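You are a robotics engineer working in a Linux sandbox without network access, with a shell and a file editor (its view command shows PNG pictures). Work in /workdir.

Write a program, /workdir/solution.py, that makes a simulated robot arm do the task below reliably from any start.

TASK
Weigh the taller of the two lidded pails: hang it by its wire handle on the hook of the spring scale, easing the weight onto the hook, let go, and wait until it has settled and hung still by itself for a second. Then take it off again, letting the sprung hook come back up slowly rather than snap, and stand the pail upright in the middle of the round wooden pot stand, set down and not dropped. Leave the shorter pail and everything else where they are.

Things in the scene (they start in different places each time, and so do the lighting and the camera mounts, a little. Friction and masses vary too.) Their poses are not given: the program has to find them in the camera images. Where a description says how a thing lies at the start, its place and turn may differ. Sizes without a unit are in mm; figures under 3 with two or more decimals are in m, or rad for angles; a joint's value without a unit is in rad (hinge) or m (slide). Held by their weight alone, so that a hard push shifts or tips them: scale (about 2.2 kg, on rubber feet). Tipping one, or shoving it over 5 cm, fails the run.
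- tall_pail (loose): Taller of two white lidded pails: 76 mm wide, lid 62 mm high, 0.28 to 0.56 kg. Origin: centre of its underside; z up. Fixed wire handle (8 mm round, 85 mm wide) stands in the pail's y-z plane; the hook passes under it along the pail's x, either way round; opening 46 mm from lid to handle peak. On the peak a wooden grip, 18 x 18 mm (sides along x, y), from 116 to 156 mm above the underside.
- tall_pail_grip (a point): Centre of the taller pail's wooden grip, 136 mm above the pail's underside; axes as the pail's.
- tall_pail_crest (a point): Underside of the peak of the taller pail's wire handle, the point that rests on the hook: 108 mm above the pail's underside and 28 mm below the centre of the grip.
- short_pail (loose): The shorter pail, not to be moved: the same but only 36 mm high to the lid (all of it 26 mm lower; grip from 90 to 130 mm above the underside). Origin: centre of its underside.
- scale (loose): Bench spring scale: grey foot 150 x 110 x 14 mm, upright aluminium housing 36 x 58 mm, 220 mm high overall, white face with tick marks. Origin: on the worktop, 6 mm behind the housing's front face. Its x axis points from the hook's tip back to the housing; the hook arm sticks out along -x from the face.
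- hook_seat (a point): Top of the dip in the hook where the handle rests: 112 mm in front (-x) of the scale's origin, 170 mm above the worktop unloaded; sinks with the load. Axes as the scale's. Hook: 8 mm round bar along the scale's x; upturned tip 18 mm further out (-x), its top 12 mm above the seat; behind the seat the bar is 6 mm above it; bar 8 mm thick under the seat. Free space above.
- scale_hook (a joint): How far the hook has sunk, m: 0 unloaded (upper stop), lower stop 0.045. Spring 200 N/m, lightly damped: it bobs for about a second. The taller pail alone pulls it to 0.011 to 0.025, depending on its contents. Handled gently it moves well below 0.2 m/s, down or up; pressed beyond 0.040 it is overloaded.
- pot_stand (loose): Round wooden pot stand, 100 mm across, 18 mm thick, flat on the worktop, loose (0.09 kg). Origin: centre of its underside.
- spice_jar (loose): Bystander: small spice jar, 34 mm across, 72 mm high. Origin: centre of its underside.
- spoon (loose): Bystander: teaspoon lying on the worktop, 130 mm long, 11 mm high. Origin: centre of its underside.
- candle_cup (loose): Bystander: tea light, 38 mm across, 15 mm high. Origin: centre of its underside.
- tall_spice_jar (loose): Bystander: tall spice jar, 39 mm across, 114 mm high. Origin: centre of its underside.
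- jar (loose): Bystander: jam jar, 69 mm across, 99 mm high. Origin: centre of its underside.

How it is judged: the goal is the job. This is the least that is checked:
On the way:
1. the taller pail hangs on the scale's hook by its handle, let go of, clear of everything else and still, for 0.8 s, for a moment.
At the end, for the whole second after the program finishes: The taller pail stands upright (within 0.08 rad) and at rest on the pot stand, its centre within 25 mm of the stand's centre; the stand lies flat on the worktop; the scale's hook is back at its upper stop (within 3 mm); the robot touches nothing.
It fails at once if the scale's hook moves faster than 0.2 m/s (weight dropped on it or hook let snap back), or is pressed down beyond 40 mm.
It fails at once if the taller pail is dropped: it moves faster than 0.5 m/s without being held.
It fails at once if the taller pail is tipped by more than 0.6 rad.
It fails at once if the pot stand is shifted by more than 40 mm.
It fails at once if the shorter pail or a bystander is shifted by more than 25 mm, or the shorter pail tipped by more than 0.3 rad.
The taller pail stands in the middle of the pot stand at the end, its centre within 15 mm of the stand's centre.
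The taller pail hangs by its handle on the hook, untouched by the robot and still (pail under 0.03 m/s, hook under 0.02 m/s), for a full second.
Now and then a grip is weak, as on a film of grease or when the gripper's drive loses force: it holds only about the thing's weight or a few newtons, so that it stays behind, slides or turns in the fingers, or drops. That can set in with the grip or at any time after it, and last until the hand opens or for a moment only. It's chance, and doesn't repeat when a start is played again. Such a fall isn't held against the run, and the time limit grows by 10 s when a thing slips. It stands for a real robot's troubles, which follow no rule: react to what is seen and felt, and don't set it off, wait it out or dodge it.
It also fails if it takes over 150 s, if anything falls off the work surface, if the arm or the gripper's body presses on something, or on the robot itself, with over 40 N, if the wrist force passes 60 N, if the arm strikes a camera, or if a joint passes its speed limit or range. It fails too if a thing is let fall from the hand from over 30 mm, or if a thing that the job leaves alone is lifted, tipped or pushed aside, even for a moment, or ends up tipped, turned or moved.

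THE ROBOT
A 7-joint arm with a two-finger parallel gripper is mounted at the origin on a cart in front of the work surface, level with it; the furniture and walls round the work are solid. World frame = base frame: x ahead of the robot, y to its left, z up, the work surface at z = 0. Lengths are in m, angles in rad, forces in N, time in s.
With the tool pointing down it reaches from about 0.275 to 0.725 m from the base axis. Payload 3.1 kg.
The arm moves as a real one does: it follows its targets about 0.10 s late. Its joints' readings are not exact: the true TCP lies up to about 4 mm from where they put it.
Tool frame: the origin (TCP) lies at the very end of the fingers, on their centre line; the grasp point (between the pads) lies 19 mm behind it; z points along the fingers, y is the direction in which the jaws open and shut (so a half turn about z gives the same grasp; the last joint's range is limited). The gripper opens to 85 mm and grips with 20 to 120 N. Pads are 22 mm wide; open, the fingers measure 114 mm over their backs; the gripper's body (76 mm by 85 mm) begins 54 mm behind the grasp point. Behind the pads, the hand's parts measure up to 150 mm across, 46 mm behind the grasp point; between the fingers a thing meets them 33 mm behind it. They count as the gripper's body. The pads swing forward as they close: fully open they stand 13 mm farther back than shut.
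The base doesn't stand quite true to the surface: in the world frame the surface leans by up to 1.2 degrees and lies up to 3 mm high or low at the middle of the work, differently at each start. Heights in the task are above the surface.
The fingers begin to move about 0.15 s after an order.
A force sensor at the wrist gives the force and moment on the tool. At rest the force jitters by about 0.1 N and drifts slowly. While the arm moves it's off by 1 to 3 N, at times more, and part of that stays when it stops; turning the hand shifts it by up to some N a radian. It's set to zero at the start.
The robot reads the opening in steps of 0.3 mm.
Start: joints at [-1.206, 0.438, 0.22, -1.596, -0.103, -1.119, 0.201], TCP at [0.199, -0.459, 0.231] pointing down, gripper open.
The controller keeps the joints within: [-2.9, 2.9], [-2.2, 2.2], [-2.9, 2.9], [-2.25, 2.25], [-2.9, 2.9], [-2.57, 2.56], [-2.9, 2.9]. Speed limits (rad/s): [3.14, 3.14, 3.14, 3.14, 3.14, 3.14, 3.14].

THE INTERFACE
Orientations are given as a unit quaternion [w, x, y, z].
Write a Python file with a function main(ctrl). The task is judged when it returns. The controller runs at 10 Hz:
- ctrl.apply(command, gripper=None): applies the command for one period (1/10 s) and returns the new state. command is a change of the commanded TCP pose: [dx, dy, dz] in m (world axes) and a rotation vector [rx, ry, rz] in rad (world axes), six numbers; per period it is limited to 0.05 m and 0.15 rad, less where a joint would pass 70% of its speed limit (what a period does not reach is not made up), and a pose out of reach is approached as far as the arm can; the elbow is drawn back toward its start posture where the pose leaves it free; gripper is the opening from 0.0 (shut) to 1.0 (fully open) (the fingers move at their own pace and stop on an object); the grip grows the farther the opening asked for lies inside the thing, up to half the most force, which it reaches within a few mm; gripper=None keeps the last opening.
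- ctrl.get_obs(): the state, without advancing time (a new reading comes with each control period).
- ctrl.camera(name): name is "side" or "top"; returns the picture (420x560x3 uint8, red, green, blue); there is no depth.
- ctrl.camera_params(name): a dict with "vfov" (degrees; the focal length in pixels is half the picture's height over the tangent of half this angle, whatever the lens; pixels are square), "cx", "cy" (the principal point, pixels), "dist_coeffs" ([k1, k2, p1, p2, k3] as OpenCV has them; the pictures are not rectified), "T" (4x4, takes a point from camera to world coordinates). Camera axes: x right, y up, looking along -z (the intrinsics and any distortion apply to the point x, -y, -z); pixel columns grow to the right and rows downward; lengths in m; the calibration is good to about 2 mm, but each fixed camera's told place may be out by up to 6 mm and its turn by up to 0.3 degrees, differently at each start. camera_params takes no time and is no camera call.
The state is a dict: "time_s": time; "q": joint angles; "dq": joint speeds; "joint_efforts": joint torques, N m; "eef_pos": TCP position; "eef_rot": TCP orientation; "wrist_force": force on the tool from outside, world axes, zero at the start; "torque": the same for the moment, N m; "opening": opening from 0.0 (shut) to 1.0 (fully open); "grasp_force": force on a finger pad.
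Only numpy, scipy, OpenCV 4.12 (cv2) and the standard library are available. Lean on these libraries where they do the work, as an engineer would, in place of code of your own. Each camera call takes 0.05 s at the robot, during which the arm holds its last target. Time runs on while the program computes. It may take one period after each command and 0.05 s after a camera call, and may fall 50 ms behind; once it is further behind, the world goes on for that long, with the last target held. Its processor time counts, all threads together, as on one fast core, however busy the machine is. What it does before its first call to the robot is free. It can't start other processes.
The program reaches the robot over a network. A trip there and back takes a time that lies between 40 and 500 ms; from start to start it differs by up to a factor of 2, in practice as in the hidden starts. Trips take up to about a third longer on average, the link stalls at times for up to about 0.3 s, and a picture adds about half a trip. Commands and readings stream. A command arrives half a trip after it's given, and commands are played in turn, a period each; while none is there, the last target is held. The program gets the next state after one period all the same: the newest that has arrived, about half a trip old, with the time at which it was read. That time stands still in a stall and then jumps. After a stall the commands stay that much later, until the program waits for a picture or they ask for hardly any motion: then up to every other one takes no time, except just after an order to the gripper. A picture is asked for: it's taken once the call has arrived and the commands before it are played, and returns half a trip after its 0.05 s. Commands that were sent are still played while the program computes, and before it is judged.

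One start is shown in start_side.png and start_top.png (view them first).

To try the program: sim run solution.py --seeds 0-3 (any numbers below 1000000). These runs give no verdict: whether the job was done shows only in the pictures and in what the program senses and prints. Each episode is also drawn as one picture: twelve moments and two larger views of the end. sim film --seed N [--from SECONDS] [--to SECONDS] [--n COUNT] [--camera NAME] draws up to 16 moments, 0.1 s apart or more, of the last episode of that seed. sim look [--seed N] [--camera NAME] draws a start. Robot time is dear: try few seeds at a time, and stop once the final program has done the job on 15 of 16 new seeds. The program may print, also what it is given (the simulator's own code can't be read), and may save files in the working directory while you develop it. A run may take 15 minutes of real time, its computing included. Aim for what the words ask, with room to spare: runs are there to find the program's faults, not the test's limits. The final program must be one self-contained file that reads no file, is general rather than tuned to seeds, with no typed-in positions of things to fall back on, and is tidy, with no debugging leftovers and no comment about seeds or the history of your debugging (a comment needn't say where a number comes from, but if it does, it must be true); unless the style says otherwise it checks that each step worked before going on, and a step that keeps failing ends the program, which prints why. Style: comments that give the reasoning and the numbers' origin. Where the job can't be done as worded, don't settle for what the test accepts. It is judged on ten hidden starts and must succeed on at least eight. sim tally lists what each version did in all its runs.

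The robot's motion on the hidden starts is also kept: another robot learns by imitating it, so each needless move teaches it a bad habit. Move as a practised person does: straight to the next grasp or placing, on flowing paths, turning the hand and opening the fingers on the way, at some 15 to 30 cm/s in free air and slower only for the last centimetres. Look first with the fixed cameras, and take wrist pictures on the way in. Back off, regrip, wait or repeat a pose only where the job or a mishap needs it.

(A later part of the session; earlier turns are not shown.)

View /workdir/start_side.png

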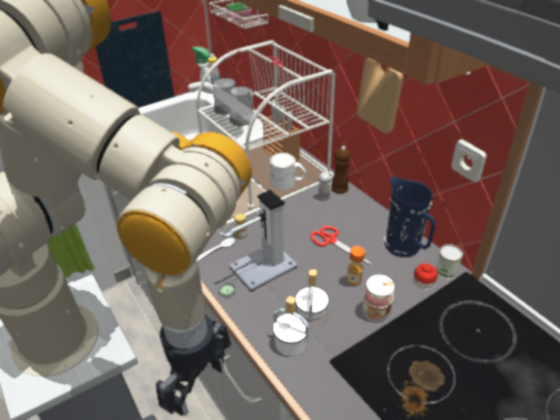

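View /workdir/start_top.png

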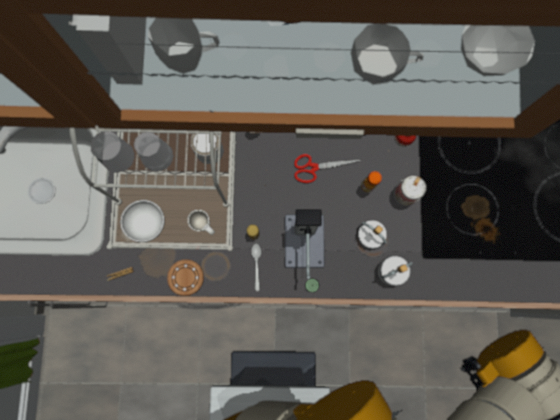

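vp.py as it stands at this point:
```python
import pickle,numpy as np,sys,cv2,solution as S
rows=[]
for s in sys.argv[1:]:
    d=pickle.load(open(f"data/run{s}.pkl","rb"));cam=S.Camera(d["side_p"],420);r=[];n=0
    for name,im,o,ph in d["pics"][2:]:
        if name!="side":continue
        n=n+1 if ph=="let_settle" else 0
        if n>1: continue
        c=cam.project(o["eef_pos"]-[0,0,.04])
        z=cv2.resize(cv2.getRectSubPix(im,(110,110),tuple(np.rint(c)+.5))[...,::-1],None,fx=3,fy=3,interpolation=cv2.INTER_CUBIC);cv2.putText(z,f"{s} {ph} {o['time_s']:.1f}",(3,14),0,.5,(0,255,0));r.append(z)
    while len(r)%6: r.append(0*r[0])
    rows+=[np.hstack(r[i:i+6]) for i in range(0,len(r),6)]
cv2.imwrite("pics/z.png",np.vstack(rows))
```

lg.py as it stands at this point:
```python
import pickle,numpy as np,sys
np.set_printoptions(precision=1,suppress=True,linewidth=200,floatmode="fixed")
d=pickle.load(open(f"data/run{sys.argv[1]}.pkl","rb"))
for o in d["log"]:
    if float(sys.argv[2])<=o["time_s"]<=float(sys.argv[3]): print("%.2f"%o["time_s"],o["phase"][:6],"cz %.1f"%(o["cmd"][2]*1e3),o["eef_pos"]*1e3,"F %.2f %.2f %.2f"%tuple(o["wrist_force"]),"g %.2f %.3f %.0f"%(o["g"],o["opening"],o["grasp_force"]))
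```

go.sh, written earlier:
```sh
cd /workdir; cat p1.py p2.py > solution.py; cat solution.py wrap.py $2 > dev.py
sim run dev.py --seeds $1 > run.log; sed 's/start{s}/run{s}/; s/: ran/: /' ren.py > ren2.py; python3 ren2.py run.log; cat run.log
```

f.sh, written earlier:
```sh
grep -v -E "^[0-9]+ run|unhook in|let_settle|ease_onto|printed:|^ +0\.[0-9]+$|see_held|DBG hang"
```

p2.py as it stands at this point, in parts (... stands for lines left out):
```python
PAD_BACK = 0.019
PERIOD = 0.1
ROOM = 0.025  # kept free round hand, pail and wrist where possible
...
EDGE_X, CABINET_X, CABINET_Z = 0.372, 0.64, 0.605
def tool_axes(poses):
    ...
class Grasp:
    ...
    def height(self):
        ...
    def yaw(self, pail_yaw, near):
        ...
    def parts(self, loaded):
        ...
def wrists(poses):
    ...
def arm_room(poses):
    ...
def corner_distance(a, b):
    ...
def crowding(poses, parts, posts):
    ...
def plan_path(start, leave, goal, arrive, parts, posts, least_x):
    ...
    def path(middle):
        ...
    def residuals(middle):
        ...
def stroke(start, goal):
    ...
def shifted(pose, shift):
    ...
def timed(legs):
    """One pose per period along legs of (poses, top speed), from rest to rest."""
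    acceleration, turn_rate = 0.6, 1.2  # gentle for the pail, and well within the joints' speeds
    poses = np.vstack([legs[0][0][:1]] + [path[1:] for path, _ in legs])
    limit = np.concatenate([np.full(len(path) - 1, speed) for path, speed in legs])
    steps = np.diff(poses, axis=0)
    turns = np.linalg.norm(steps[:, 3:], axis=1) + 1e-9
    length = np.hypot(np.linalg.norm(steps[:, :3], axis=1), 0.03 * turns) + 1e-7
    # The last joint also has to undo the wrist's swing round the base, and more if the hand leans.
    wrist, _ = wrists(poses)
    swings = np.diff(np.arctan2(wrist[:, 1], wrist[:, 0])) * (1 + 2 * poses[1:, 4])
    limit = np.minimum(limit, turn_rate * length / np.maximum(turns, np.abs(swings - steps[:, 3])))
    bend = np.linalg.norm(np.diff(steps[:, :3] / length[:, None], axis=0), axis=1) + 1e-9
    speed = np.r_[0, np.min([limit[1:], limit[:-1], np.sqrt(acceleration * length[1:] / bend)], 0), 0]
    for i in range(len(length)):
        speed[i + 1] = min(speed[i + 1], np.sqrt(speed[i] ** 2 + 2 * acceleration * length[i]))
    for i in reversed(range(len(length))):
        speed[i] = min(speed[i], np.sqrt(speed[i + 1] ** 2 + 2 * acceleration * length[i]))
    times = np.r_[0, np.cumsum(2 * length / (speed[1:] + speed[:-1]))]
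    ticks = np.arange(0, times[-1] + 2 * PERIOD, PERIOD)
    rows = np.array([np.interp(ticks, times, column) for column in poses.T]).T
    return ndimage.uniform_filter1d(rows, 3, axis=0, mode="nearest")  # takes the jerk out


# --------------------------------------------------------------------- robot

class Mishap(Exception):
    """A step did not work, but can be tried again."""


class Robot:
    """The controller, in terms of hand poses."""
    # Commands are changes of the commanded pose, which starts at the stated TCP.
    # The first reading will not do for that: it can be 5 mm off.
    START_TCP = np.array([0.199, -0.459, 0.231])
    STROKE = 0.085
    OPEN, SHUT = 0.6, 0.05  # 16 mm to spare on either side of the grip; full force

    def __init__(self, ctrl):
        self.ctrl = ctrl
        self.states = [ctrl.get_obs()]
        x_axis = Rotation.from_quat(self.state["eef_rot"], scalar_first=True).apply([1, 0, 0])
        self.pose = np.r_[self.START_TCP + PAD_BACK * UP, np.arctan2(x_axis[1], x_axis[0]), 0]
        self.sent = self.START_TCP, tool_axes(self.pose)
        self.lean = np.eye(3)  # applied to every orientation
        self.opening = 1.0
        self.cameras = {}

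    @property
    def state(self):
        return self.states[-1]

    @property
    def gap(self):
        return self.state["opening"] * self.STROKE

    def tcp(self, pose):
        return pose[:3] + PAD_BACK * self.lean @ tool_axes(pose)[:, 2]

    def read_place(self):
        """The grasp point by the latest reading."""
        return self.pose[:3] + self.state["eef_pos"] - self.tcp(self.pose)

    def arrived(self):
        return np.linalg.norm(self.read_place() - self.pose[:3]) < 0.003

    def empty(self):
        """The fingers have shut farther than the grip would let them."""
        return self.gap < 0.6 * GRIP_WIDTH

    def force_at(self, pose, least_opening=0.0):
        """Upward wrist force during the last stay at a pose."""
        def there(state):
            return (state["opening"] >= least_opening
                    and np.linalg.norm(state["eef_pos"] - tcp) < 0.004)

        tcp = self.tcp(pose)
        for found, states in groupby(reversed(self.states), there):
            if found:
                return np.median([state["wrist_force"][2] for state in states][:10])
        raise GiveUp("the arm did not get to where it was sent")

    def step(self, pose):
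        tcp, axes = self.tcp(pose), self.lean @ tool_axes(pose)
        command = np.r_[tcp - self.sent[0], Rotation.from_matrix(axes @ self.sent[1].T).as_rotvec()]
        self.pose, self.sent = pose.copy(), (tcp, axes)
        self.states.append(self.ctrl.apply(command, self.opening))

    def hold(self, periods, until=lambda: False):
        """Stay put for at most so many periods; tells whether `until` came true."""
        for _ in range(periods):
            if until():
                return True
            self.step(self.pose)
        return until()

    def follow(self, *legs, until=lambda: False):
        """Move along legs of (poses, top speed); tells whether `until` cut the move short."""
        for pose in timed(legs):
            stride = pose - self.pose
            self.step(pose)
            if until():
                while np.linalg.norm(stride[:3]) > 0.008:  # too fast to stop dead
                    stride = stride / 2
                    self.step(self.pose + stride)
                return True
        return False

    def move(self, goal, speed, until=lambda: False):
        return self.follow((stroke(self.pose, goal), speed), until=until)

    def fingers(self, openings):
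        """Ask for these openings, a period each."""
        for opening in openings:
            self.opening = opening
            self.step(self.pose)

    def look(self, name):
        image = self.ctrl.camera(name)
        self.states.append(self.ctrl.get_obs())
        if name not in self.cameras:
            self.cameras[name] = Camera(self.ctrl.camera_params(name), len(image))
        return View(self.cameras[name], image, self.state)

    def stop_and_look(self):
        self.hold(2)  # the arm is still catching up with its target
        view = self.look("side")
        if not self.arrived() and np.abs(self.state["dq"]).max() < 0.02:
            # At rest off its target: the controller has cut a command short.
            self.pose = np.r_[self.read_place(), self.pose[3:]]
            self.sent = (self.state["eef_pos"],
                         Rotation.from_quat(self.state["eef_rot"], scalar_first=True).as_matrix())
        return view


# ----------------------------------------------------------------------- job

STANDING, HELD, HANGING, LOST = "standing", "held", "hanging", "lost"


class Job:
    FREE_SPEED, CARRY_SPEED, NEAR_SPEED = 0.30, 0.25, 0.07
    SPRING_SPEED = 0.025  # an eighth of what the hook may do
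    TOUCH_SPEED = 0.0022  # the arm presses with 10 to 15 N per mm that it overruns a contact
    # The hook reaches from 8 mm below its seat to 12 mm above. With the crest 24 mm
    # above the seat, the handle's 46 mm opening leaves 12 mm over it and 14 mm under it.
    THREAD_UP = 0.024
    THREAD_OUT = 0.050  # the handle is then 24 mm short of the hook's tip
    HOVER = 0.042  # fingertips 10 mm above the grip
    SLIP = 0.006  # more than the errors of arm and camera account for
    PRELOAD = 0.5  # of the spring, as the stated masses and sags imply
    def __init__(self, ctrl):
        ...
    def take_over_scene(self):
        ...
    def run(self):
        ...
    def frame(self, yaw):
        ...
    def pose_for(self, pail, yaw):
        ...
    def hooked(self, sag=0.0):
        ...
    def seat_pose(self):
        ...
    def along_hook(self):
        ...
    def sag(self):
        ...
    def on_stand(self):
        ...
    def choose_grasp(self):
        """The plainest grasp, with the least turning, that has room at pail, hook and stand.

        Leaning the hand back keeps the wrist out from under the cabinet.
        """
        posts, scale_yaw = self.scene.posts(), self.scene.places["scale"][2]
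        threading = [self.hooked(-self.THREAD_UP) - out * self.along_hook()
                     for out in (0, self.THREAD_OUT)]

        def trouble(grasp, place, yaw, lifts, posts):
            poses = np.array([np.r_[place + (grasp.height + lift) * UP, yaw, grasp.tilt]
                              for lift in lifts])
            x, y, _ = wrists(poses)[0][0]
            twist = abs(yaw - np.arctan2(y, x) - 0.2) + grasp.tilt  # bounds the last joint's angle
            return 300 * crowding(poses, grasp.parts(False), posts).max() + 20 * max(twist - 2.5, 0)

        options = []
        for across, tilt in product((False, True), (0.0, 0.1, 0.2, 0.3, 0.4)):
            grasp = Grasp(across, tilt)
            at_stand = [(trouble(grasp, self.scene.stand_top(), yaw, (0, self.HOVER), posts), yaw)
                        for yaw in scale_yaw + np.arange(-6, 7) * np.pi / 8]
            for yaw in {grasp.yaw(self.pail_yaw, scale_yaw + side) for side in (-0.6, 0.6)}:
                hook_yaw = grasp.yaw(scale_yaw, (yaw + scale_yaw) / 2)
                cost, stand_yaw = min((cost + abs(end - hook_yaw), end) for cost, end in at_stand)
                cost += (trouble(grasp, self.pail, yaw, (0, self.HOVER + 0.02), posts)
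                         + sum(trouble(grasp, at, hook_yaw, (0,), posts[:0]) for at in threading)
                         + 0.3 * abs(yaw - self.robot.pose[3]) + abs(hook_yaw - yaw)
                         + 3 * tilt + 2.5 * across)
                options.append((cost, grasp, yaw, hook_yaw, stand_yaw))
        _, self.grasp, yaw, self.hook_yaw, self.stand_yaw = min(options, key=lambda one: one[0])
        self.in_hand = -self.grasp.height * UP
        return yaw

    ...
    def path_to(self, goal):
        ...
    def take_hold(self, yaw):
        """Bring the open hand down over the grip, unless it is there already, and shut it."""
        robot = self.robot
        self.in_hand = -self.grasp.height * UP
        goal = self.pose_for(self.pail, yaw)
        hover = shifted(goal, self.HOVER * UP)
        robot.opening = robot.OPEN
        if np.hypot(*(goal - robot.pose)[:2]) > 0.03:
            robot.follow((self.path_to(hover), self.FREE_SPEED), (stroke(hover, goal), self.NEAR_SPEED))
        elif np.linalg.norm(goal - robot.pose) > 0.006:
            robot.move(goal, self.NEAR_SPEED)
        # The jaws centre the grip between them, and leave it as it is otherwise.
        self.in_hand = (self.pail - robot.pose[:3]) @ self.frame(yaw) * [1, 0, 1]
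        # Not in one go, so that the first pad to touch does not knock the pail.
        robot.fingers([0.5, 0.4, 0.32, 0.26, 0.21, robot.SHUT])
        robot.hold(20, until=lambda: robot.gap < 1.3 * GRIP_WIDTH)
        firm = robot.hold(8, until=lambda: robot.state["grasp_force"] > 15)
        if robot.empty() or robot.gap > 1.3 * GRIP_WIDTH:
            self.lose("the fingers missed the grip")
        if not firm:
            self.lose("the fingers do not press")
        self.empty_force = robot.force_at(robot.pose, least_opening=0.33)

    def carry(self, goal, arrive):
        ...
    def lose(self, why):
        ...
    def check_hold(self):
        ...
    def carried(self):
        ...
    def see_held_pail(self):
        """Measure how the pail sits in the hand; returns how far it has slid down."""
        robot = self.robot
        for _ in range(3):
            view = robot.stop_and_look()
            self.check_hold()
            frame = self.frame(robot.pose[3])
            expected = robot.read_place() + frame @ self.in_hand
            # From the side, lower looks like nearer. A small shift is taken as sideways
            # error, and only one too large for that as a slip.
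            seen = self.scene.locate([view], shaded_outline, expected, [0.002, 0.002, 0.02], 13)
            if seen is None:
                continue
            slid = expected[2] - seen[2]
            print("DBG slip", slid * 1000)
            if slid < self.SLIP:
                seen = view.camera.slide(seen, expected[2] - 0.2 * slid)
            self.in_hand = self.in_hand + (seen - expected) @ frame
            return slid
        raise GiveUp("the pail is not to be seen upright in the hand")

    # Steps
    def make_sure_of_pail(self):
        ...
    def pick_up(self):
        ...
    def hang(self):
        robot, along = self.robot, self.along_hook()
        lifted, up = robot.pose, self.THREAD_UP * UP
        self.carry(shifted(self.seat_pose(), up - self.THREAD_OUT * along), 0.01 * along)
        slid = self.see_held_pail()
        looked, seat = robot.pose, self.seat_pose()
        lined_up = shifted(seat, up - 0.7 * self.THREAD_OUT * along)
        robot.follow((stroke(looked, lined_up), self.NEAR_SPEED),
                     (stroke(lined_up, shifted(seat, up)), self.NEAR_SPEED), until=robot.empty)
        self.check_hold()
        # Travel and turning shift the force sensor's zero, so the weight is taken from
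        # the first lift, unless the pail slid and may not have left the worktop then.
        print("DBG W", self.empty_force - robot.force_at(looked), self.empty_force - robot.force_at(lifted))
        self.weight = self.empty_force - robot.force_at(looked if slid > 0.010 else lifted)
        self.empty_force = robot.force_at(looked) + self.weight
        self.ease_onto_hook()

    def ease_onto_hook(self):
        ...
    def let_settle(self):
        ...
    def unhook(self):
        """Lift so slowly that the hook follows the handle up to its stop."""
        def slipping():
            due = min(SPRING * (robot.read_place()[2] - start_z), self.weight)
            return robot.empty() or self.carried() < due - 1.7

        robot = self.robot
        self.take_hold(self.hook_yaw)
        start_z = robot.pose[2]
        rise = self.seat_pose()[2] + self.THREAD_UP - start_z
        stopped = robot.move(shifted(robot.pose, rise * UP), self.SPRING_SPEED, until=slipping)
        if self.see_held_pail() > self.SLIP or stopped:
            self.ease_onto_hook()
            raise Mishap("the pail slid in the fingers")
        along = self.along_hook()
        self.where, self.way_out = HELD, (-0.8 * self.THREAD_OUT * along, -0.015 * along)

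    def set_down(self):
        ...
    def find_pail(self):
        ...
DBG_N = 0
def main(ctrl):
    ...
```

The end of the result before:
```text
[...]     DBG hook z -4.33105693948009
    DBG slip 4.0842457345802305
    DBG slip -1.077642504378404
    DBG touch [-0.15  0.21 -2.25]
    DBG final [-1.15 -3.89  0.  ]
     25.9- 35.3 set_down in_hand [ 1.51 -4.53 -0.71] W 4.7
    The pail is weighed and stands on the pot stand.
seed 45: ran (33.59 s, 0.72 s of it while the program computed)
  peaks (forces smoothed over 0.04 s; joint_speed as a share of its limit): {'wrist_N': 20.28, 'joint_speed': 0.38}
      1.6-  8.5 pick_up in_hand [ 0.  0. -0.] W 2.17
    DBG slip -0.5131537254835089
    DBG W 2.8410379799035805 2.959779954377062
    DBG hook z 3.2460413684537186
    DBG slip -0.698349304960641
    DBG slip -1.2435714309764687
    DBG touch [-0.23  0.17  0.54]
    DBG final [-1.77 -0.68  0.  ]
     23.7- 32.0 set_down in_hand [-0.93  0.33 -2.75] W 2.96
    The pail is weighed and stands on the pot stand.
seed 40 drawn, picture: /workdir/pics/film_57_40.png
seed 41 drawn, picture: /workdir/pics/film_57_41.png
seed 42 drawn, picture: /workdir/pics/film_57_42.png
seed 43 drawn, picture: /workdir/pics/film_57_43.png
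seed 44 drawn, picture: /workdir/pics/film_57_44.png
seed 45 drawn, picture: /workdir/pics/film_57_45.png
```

```bash
cd /workdir; awk '/seed 44: /,/seed 45: /' run.log; python3 vs.py 44 34 30 ; cp pics/z.png pics/z2.png; python3 vp.py 44 34 30; python3 lg.py 44 5.8 7.4;python3 lg.py 44 12.4 14.6; cat > col.py <<'E'
import pickle,numpy as np,sys,solution as S
np.set_printoptions(precision=1,suppress=True,linewidth=200)
for s in sys.argv[1:]:
    d=pickle.load(open(f"data/run{s}.pkl","rb"))
    C={c:S.Camera(d[c+"_p"],420) for c in("top","side")};V=[S.View(C[n],im,o) for n,im,o,p in d["pics"] if p!="let_settle"];sc=S.Scene(V[0],V[1]);print(s,sc.errors,sc.places["tall"]*[1e3,1e3,1])
    for v in V[1:]:
        m=S.match_collar(v);r,p=v.collar;e=S.solve(lambda d:np.r_[d,m.residuals(r,p+.005*d)],np.zeros(3))*5;print("   ",e.round(1),end="")
    print()
E
python3 col.py 44 34 30 41
```

View /workdir/pics/z.png

View /workdir/pics/z2.png

```text
seed 44: ran (36.83 s, 0.8 s of it while the program computed)
  peaks (forces smoothed over 0.04 s; joint_speed as a share of its limit): {'wrist_N': 15.49, 'joint_speed': 0.3}
  printed:
    0.371391
      1.3-  7.3 pick_up in_hand [-0.  0.  0.] W 4.48
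    DBG slip 9.794136962840469
      9.0- 10.1 see_held_pail in_hand [ 1.29 -0.58 -9.83] W 4.48
    DBG W 4.661493483941259 4.699798278912478
    DBG hook z -4.33105693948009
     11.1- 14.7 ease_onto_hook in_hand [ 1.29 -0.58 -9.83] W 4.7
    DBG hang 15.68 [-2.81  1.75 -0.09] [239.63 241.99] -0.22
    DBG hang 16.58 [-1.83 -0.36 -1.74] [240.32 242.73] 0.28
    DBG hang 17.36 [-2.5   1.04 -0.63] [239.85 242.24] 0.09
    DBG hang 18.32 [-2.04  0.01 -1.47] [240.19 242.61] -0.12
    DBG hang 19.19 [-2.48  1.05 -0.64] [239.86 242.23] 0.35
    DBG hang 19.90 [-2.22  0.38 -1.23] [240.06 242.5 ] 0.30
    DBG hang 20.84 [-2.37  0.78 -0.82] [239.94 242.32] -0.00
     14.7- 20.8 let_settle in_hand [ 1.29 -0.58 -9.83] W 4.7
    DBG slip 4.0842457345802305
     24.9- 25.9 see_held_pail in_hand [-0.51 -4.82 -0.9 ] W 4.7
     20.8- 25.9 unhook in_hand [-0.51 -4.82 -0.9 ] W 4.7
    DBG slip -1.077642504378404
     28.1- 29.0 see_held_pail in_hand [ 1.51 -4.53 -0.71] W 4.7
    DBG touch [-0.15  0.21 -2.25]
    DBG final [-1.15 -3.89  0.  ]
     25.9- 35.3 set_down in_hand [ 1.51 -4.53 -0.71] W 4.7
    The pail is weighed and stands on the pot stand.
seed 45: ran (33.59 s, 0.72 s of it while the program computed)
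5.80 pick_u cz 125.7 [ 525.7 -131.7  125.2] F -0.48 -0.27 0.11 g 0.05 0.471 0
5.90 pick_u cz 125.7 [ 526.4 -131.6  125.4] F -0.09 -0.36 0.15 g 0.05 0.372 0
6.02 pick_u cz 125.7 [ 527.5 -131.5  125.8] F 0.30 0.80 1.24 g 0.05 0.270 1
6.09 pick_u cz 125.7 [ 527.6 -131.3  125.8] F 0.78 0.90 0.14 g 0.05 0.243 0
6.18 pick_u cz 125.7 [ 527.5 -131.4  125.9] F -2.07 2.10 11.83 g 0.05 0.207 24
6.33 pick_u cz 126.7 [ 527.9 -131.6  126.0] F 0.16 -0.46 1.34 g 0.05 0.201 59
6.42 pick_u cz 129.9 [ 527.9 -131.6  126.0] F 0.13 -0.37 1.79 g 0.05 0.201 60
6.49 pick_u cz 133.9 [ 527.9 -131.6  126.0] F 0.12 -0.09 2.03 g 0.05 0.201 60
6.61 pick_u cz 136.9 [ 527.9 -131.6  126.0] F -0.13 0.09 1.59 g 0.05 0.201 60
6.72 pick_u cz 137.7 [ 527.9 -131.5  125.9] F 0.20 -0.84 -0.57 g 0.05 0.204 35
6.83 pick_u cz 137.7 [ 527.9 -131.5  125.9] F 0.22 -0.52 1.02 g 0.05 0.207 29
6.92 pick_u cz 137.7 [ 527.9 -131.5  125.9] F -0.11 -1.03 -1.03 g 0.05 0.207 28
7.03 pick_u cz 137.7 [ 528.2 -131.1  126.2] F -0.37 -0.15 -2.79 g 0.05 0.207 28
7.12 pick_u cz 137.7 [ 527.3 -130.7  127.3] F 0.71 -0.37 -2.56 g 0.05 0.207 27
7.22 pick_u cz 137.7 [ 526.8 -130.7  131.1] F -0.82 0.18 -4.34 g 0.05 0.198 63
7.31 pick_u cz 137.7 [ 527.4 -131.1  134.9] F -0.80 -0.24 -4.33 g 0.05 0.198 63
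12.41 ease_o cz 176.5 [516.3   9.1 193.9] F -0.49 -0.31 -4.32 g 0.05 0.198 64
12.59 ease_o cz 175.0 [516.2   8.8 189.2] F -0.64 -0.34 -3.83 g 0.05 0.198 64
12.66 ease_o cz 174.4 [516.2   8.8 187.6] F -0.50 -0.18 -2.78 g 0.05 0.198 64
12.78 ease_o cz 174.2 [516.3   8.7 184.5] F -0.24 0.29 -2.46 g 0.05 0.198 64
12.87 ease_o cz 174.1 [516.3   8.7 182.4] F -0.64 0.19 -2.01 g 0.05 0.198 64
12.95 ease_o cz 172.5 [516.3   8.8 180.3] F -0.17 -0.32 -2.04 g 0.05 0.198 64
13.09 ease_o cz 171.8 [516.2   9.1 176.8] F 0.42 -0.18 -1.48 g 0.05 0.198 64
13.18 ease_o cz 171.4 [516.1   9.2 175.4] F 0.57 0.08 -1.12 g 0.05 0.198 64
13.27 ease_o cz 170.1 [516.1   9.2 174.8] F 0.56 0.12 -0.85 g 0.05 0.198 64
13.34 ease_o cz 169.5 [515.9   9.3 174.5] F 1.07 0.15 -0.79 g 0.05 0.198 64
13.41 ease_o cz 169.3 [515.8   9.4 174.3] F 1.42 0.40 -0.46 g 0.05 0.198 64
13.41 ease_o cz 169.5 [515.8   9.4 174.3] F 1.42 0.40 -0.46 g 0.05 0.198 64
13.65 ease_o cz 169.6 [515.7   9.3 172.1] F 1.96 0.50 -0.65 g 0.05 0.198 64
13.77 ease_o cz 169.6 [515.6   9.3 171.5] F 2.11 0.65 -0.02 g 0.19 0.198 64
13.82 ease_o cz 169.6 [515.6   9.3 171.1] F 1.84 0.78 0.18 g 0.20 0.198 64
13.91 ease_o cz 169.6 [515.7   9.3 170.2] F 1.99 0.79 0.24 g 0.21 0.198 64
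14.03 ease_o cz 169.6 [515.6   9.3 169.6] F 2.01 0.98 0.38 g 0.22 0.198 64
14.18 ease_o cz 169.6 [515.4   9.3 169.3] F 3.39 1.01 -0.10 g 0.23 0.198 64
14.27 ease_o cz 169.6 [515.3   9.3 169.4] F 2.76 0.87 0.00 g 0.24 0.198 64
14.35 ease_o cz 169.6 [515.4   9.3 169.5] F 1.60 1.21 0.00 g 0.26 0.198 64
14.49 ease_o cz 169.6 [515.6   9.3 169.6] F 0.79 0.94 -0.07 g 0.27 0.198 54
14.58 ease_o cz 169.6 [515.7   9.3 169.6] F 0.70 0.97 0.09 g 0.40 0.204 30
44 [-0.3 -0.7  0.5 -0.2  0.7 -0.6  0.4  0.9  0.1  0.6 -0.4  0.6 -0.5  1.8 -1.6] [ 530.3 -133.7   -0.7]
    [-0.4 -1.   1.4]    [ 0.5 -1.3 -1.3]    [ 1.  -0.8 -1.8]    [ 1.8 -1.  -1.9]    [ 1.4 -1.  -2.2]
34 [ 0.9 -0.2  0.3  1.3 -0.8 -0.6  0.3 -0.8  1.2 -0.9 -0.5  0.8 -1.3  0.5  0.2] [ 543.6 -295.6    1.4]
    [-0.3  0.4 -0. ]    [ 1.7 -1.4 -1.9]    [ 2.3 -1.5 -2. ]    [ 1.9 -2.  -0.4]    [ 1.7 -2.5 -0.8]
30 [ 1.2 -0.   0.6  0.6 -0.6 -0.5 -0.1 -0.9  0.8 -0.1 -0.1  0.8 -1.1  2.3 -1. ] [477.1 291.5  -0.5]
    [-0.1  0.6 -0.4]    [-0.4  0.3 -0.2]    [ 0.2  0.  -0.4]    [ 0.2 -0.6  0. ]    [ 0.5 -0.5 -0.2]
41 [ 1.4 -0.4  0.2 -0.4 -1.   0.4  0.9  0.1 -0.1  0.5 -0.2 -0.2 -0.1  0.8 -1.7] [ 581.3 -194.4   -0.8]
    [-1.  -1.3  1.9]    [ 2.  -1.2 -0.6]    [ 2.1 -1.3 -0.7]    [ 2.5 -1.2 -1.1]    [ 3.2 -1.5 -1.2]
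Traceback (most recent call last):
  File "/workdir/vs.py", line 10, in <module>
    p=S.locate([v],S.shaded_outline,e,[.01,.01,.01],14)
      ^^^^^^^^
AttributeError: module 'solution' has no attribute 'locate'
```

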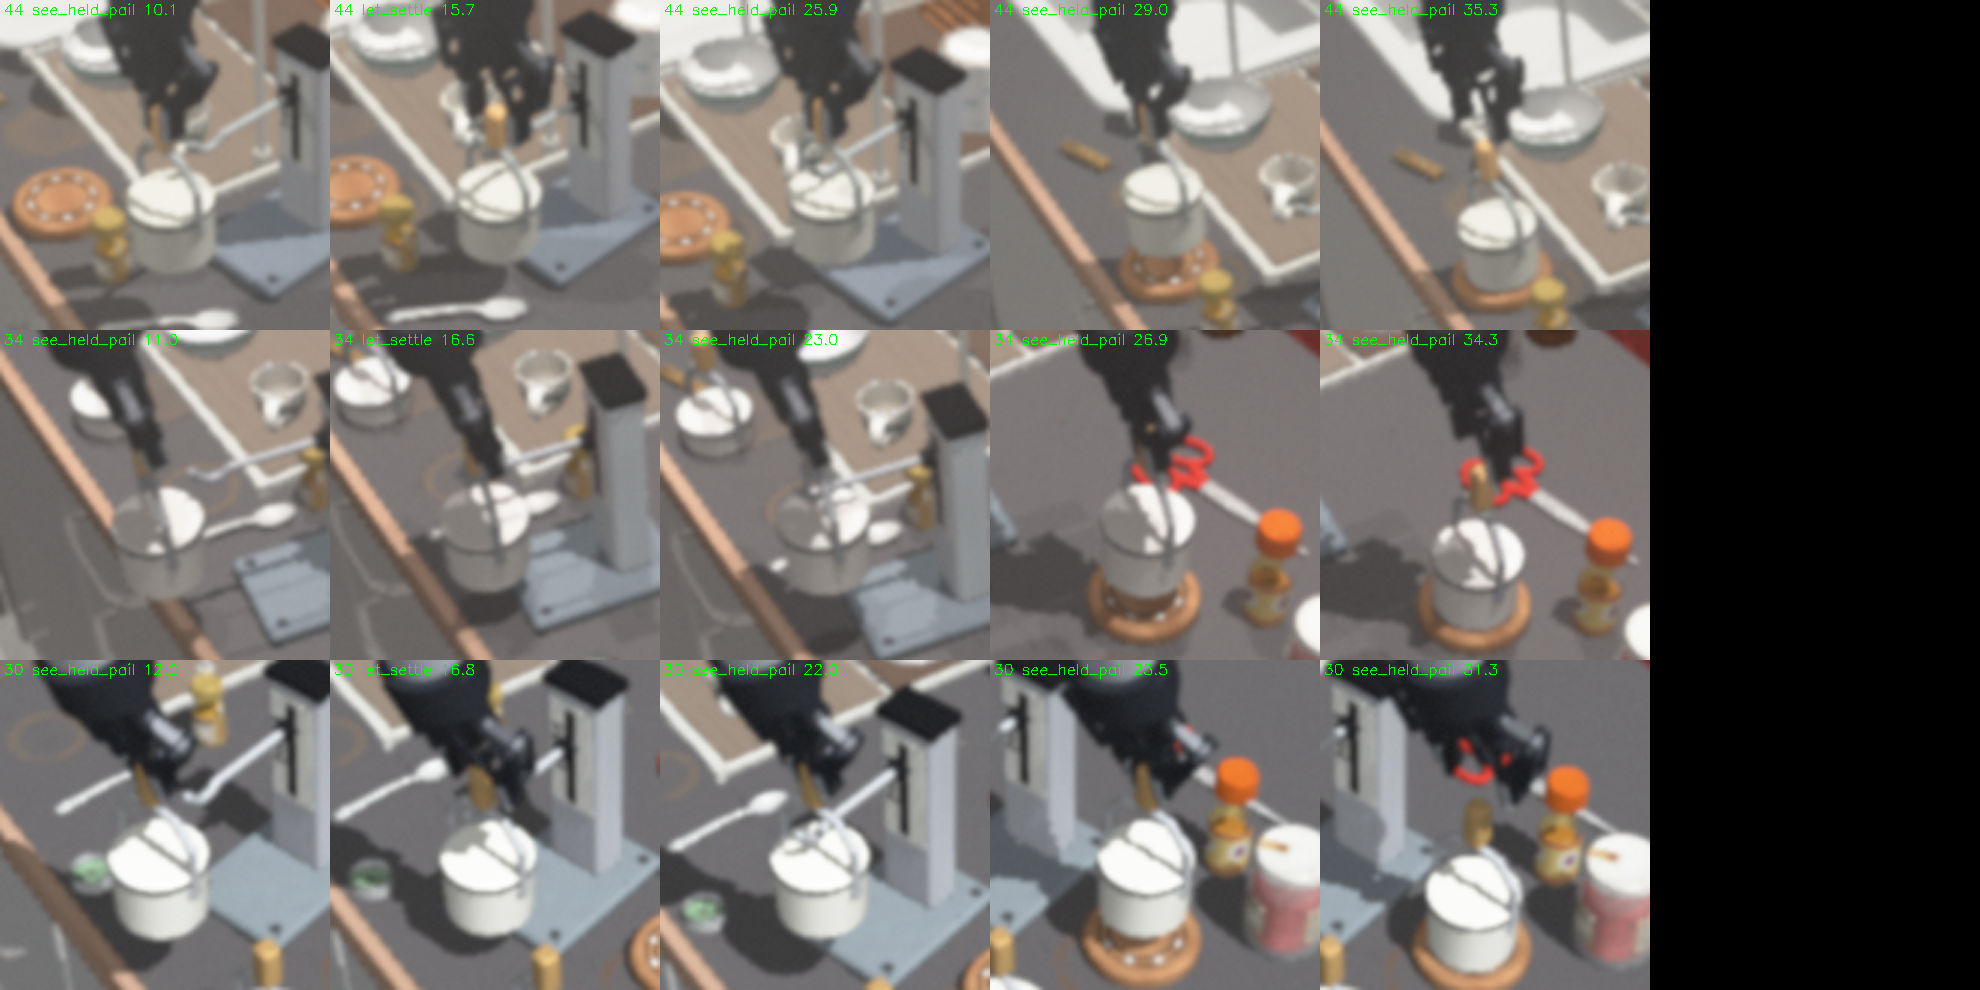

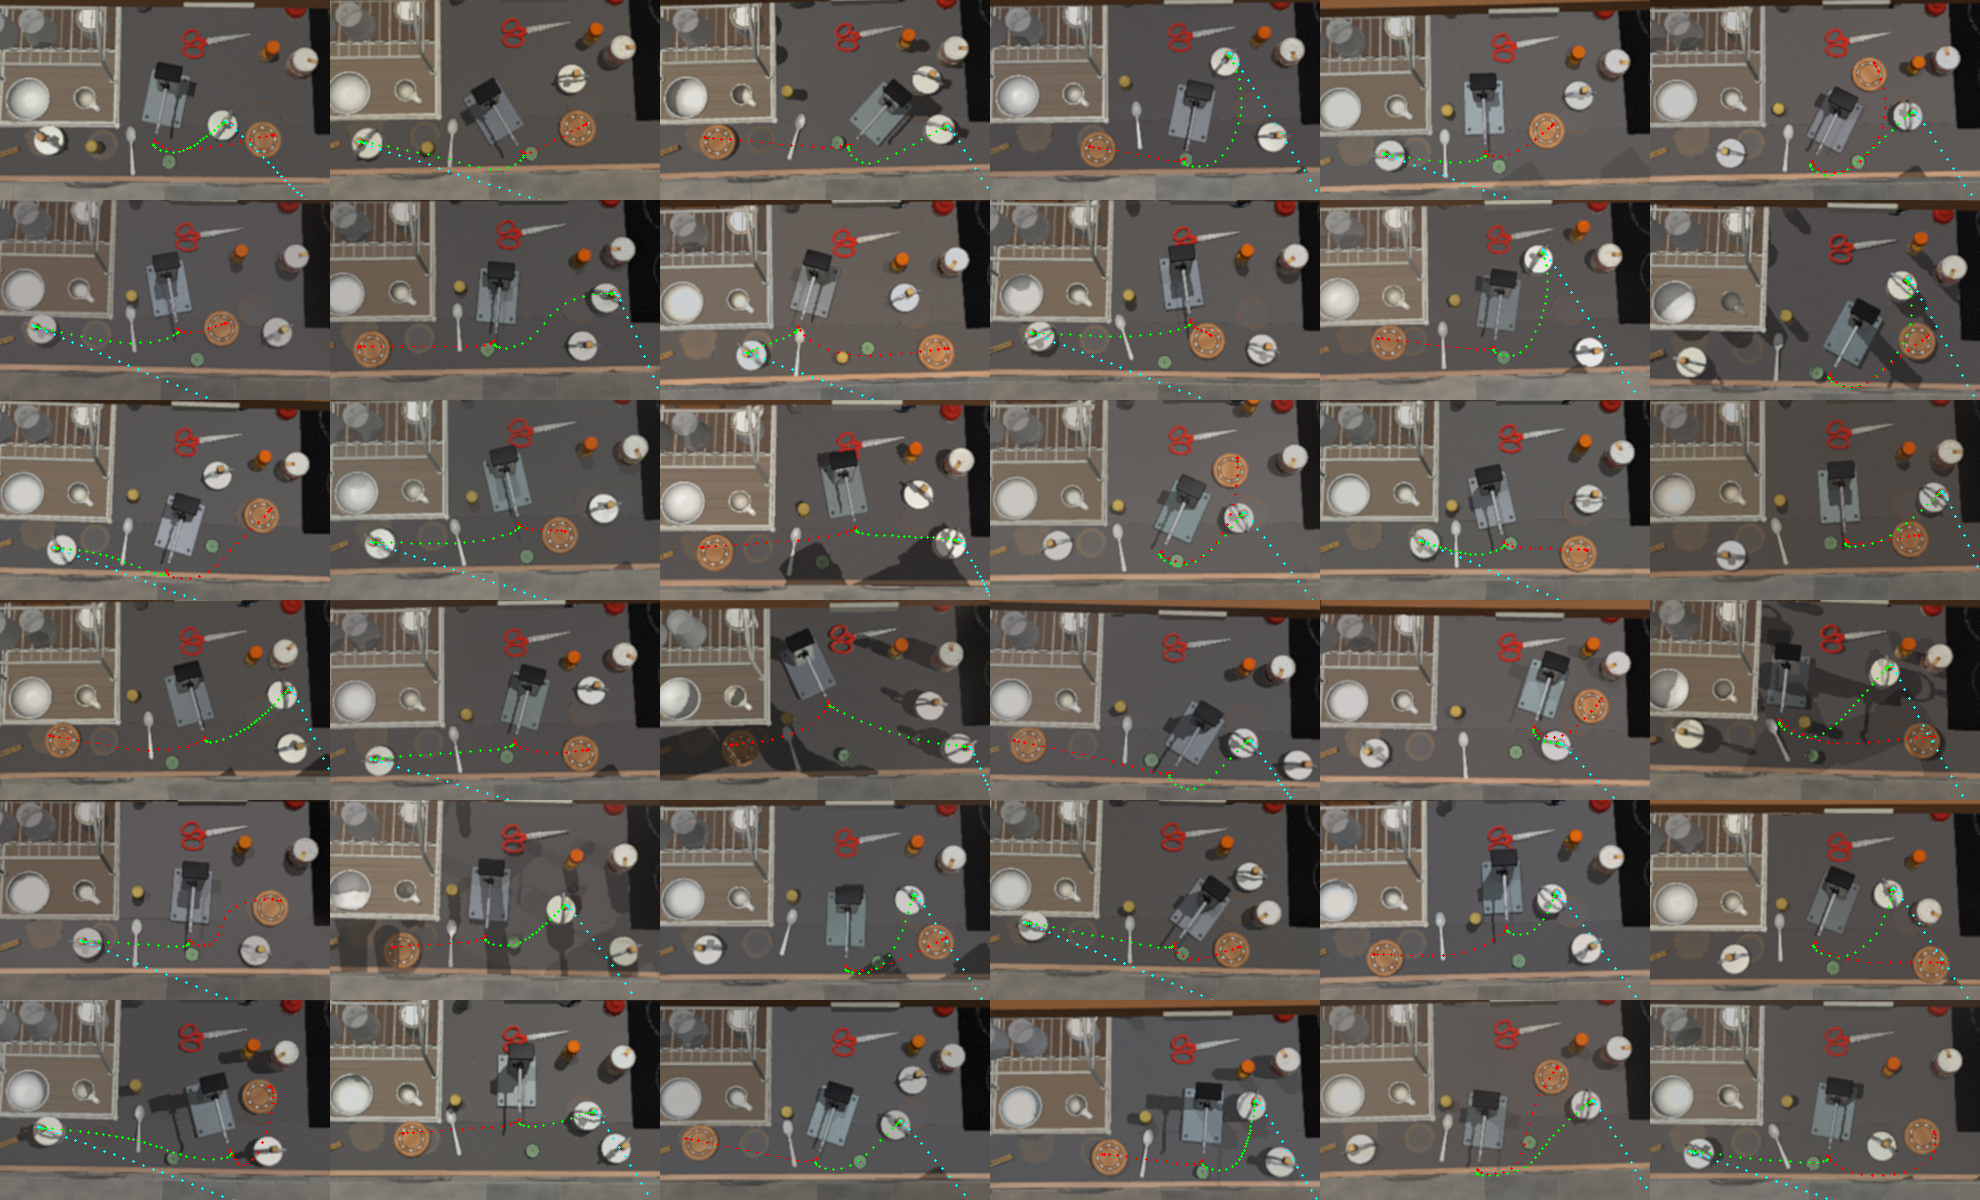

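```bash
cd /workdir; python3 - <<'E'
s=open("p2.py").read()
def rep(a,b):
    global s
    assert a in s,a
    s=s.replace(a,b)
a=s.index("            # From the side, lower looks like");b=s.index('        raise GiveUp("the pail is not to be seen upright in')
s=s[:a]+'''            seen = self.scene.locate([view], shaded_outline, expected, [0.002, 0.002, 0.02], 13)
            if seen is None:
                continue
            # From the side, lower looks like nearer. Up to 5 mm that is mostly the sideways
            # error of arm and grasp; what is too much for that must be a slip.
            lower = expected[2] - seen[2]
            print("DBG slip", lower * 1000)
            slid = np.interp(lower, [-0.005, 0.005, 0.012, 0.042], [-0.0015, 0.0015, 0.010, 0.040])
            seen = view.camera.slide(seen, expected[2] - slid)
            self.in_hand = self.in_hand + (seen - expected) @ frame
            return lower
'''+s[b:]
rep("returns how far it has slid down","returns how much lower it looks than before")
rep("SLIP = 0.006","SLIP = 0.008");rep("slid = self.see_held_pail()\n","slid = self.see_held_pail() > self.SLIP\n");rep("looked if slid > 0.010 else","looked if slid else")
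rep('''        self.in_hand = -self.grasp.height * UP
        goal = self.pose_for(self.pail, yaw)''','''        jaws_middle = self.in_hand[1]
        self.in_hand = np.array([0, jaws_middle, -self.grasp.height])
        goal = self.pose_for(self.pail, yaw)''')
rep("@ self.frame(yaw) * [1, 0, 1]\n","@ self.frame(yaw)\n        self.in_hand[1] = jaws_middle\n")
rep('''        self.where, self.way_out = HELD, (-0.8 * self.THREAD_OUT * along, -0.015 * along)''','''        out = self.seat_pose()[:3] + self.THREAD_UP * UP - 0.8 * self.THREAD_OUT * along
        self.where, self.way_out = HELD, (out - robot.pose[:3], -0.015 * along)''')
open("p2.py","w").write(s)
E
cat > inj.py <<'E'

def inject(method,after,periods,opening=0.222):
    """once: `after` periods of being shut inside `method`, loosen the fingers"""
    st=dict(on=False,n=0,done=False);f=getattr(Job,method);step=Robot.step
    def g(s,*a):
        st["on"]=True;return f(s,*a)
    def h(s,pose):
        o=s.opening
        if st["on"] and not st["done"]:
            if o==s.SHUT:
                st["n"]+=1
                if after<st["n"]<=after+periods: s.opening=opening
            elif st["n"]: st["done"]=True
        step(s,pose);s.opening=o
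    setattr(Job,method,g);Robot.step=h
E
(cat inj.py; echo 'inject("pick_up",7,99);inject("unhook",7,99)') > i1.py
(cat inj.py; echo 'inject("hang",7,5)') > i2.py
(cat inj.py; echo 'inject("set_down",11,5)') > i3.py
bash go.sh 6 i1.py | bash f.sh; bash go.sh 7 i2.py | bash f.sh; bash go.sh 9 i3.py | bash f.sh
```

```text
seed 6: ran (44.27 s, 0.79 s of it while the program computed)
  peaks (forces smoothed over 0.04 s; joint_speed as a share of its limit): {'wrist_N': 9.79, 'joint_speed': 0.34}
    Trying again: the pail stayed behind.
      8.6- 10.0 find_pail in_hand [0. 0. 0.] W -0.13
     10.0- 12.8 pick_up in_hand [-0.  0.  0.] W 3.43
    DBG slip 1.1080137627343252
    DBG W 3.5796905858018992 3.7589878106628993
    DBG hook z 3.0302357139517198
    DBG slip 30.335144504428467
    DBG hook z 2.7476462122874543
    Trying again: the pail slid in the fingers.
    DBG slip -1.8180259444422475
    DBG slip -0.9501415758680145
    DBG touch [0.13 1.11 0.61]
    DBG final [-0.67 -0.25  0.  ]
     34.6- 42.7 set_down in_hand [-0.4  -0.76  0.82] W 3.76
    The pail is weighed and stands on the pot stand.
seed 6 drawn, picture: /workdir/pics/film_58_6.png
seed 7: ran (30.28 s, 0.79 s of it while the program computed)
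  peaks (forces smoothed over 0.04 s; joint_speed as a share of its limit): {'wrist_N': 10.78, 'joint_speed': 0.23}
      0.8-  6.1 pick_up in_hand [-0.  0. -0.] W 4.42
    DBG slip -0.24027822014226208
    DBG W 4.982205692634478 4.86165305751389
    DBG hook z 1.4680989047255073
    DBG slip 0.6959627857328343
    DBG slip 0.803690452371296
    DBG touch [-0.09  0.22 -1.43]
    DBG final [-0.67 -2.01  0.  ]
     20.0- 28.8 set_down in_hand [-0.19 -1.23 -1.8 ] W 4.86
    The pail is weighed and stands on the pot stand.
seed 7 drawn, picture: /workdir/pics/film_59_7.png
seed 9: stopped at 24.04 s: the force at the wrist passed 60 N (24.04 s, 0.72 s of it while the program computed)
  peaks (forces smoothed over 0.04 s; joint_speed as a share of its limit): {'wrist_N': 70.98, 'joint_speed': 0.21}
      1.0-  7.9 pick_up in_hand [ 0.  0. -0.] W 5.17
    DBG slip -0.7950020185803347
    DBG W 5.210599141470222 5.418557423464931
    DBG hook z 3.3255554094401596
    DBG slip -2.281535347664343
seed 9 drawn, picture: /workdir/pics/film_60_9.png
```

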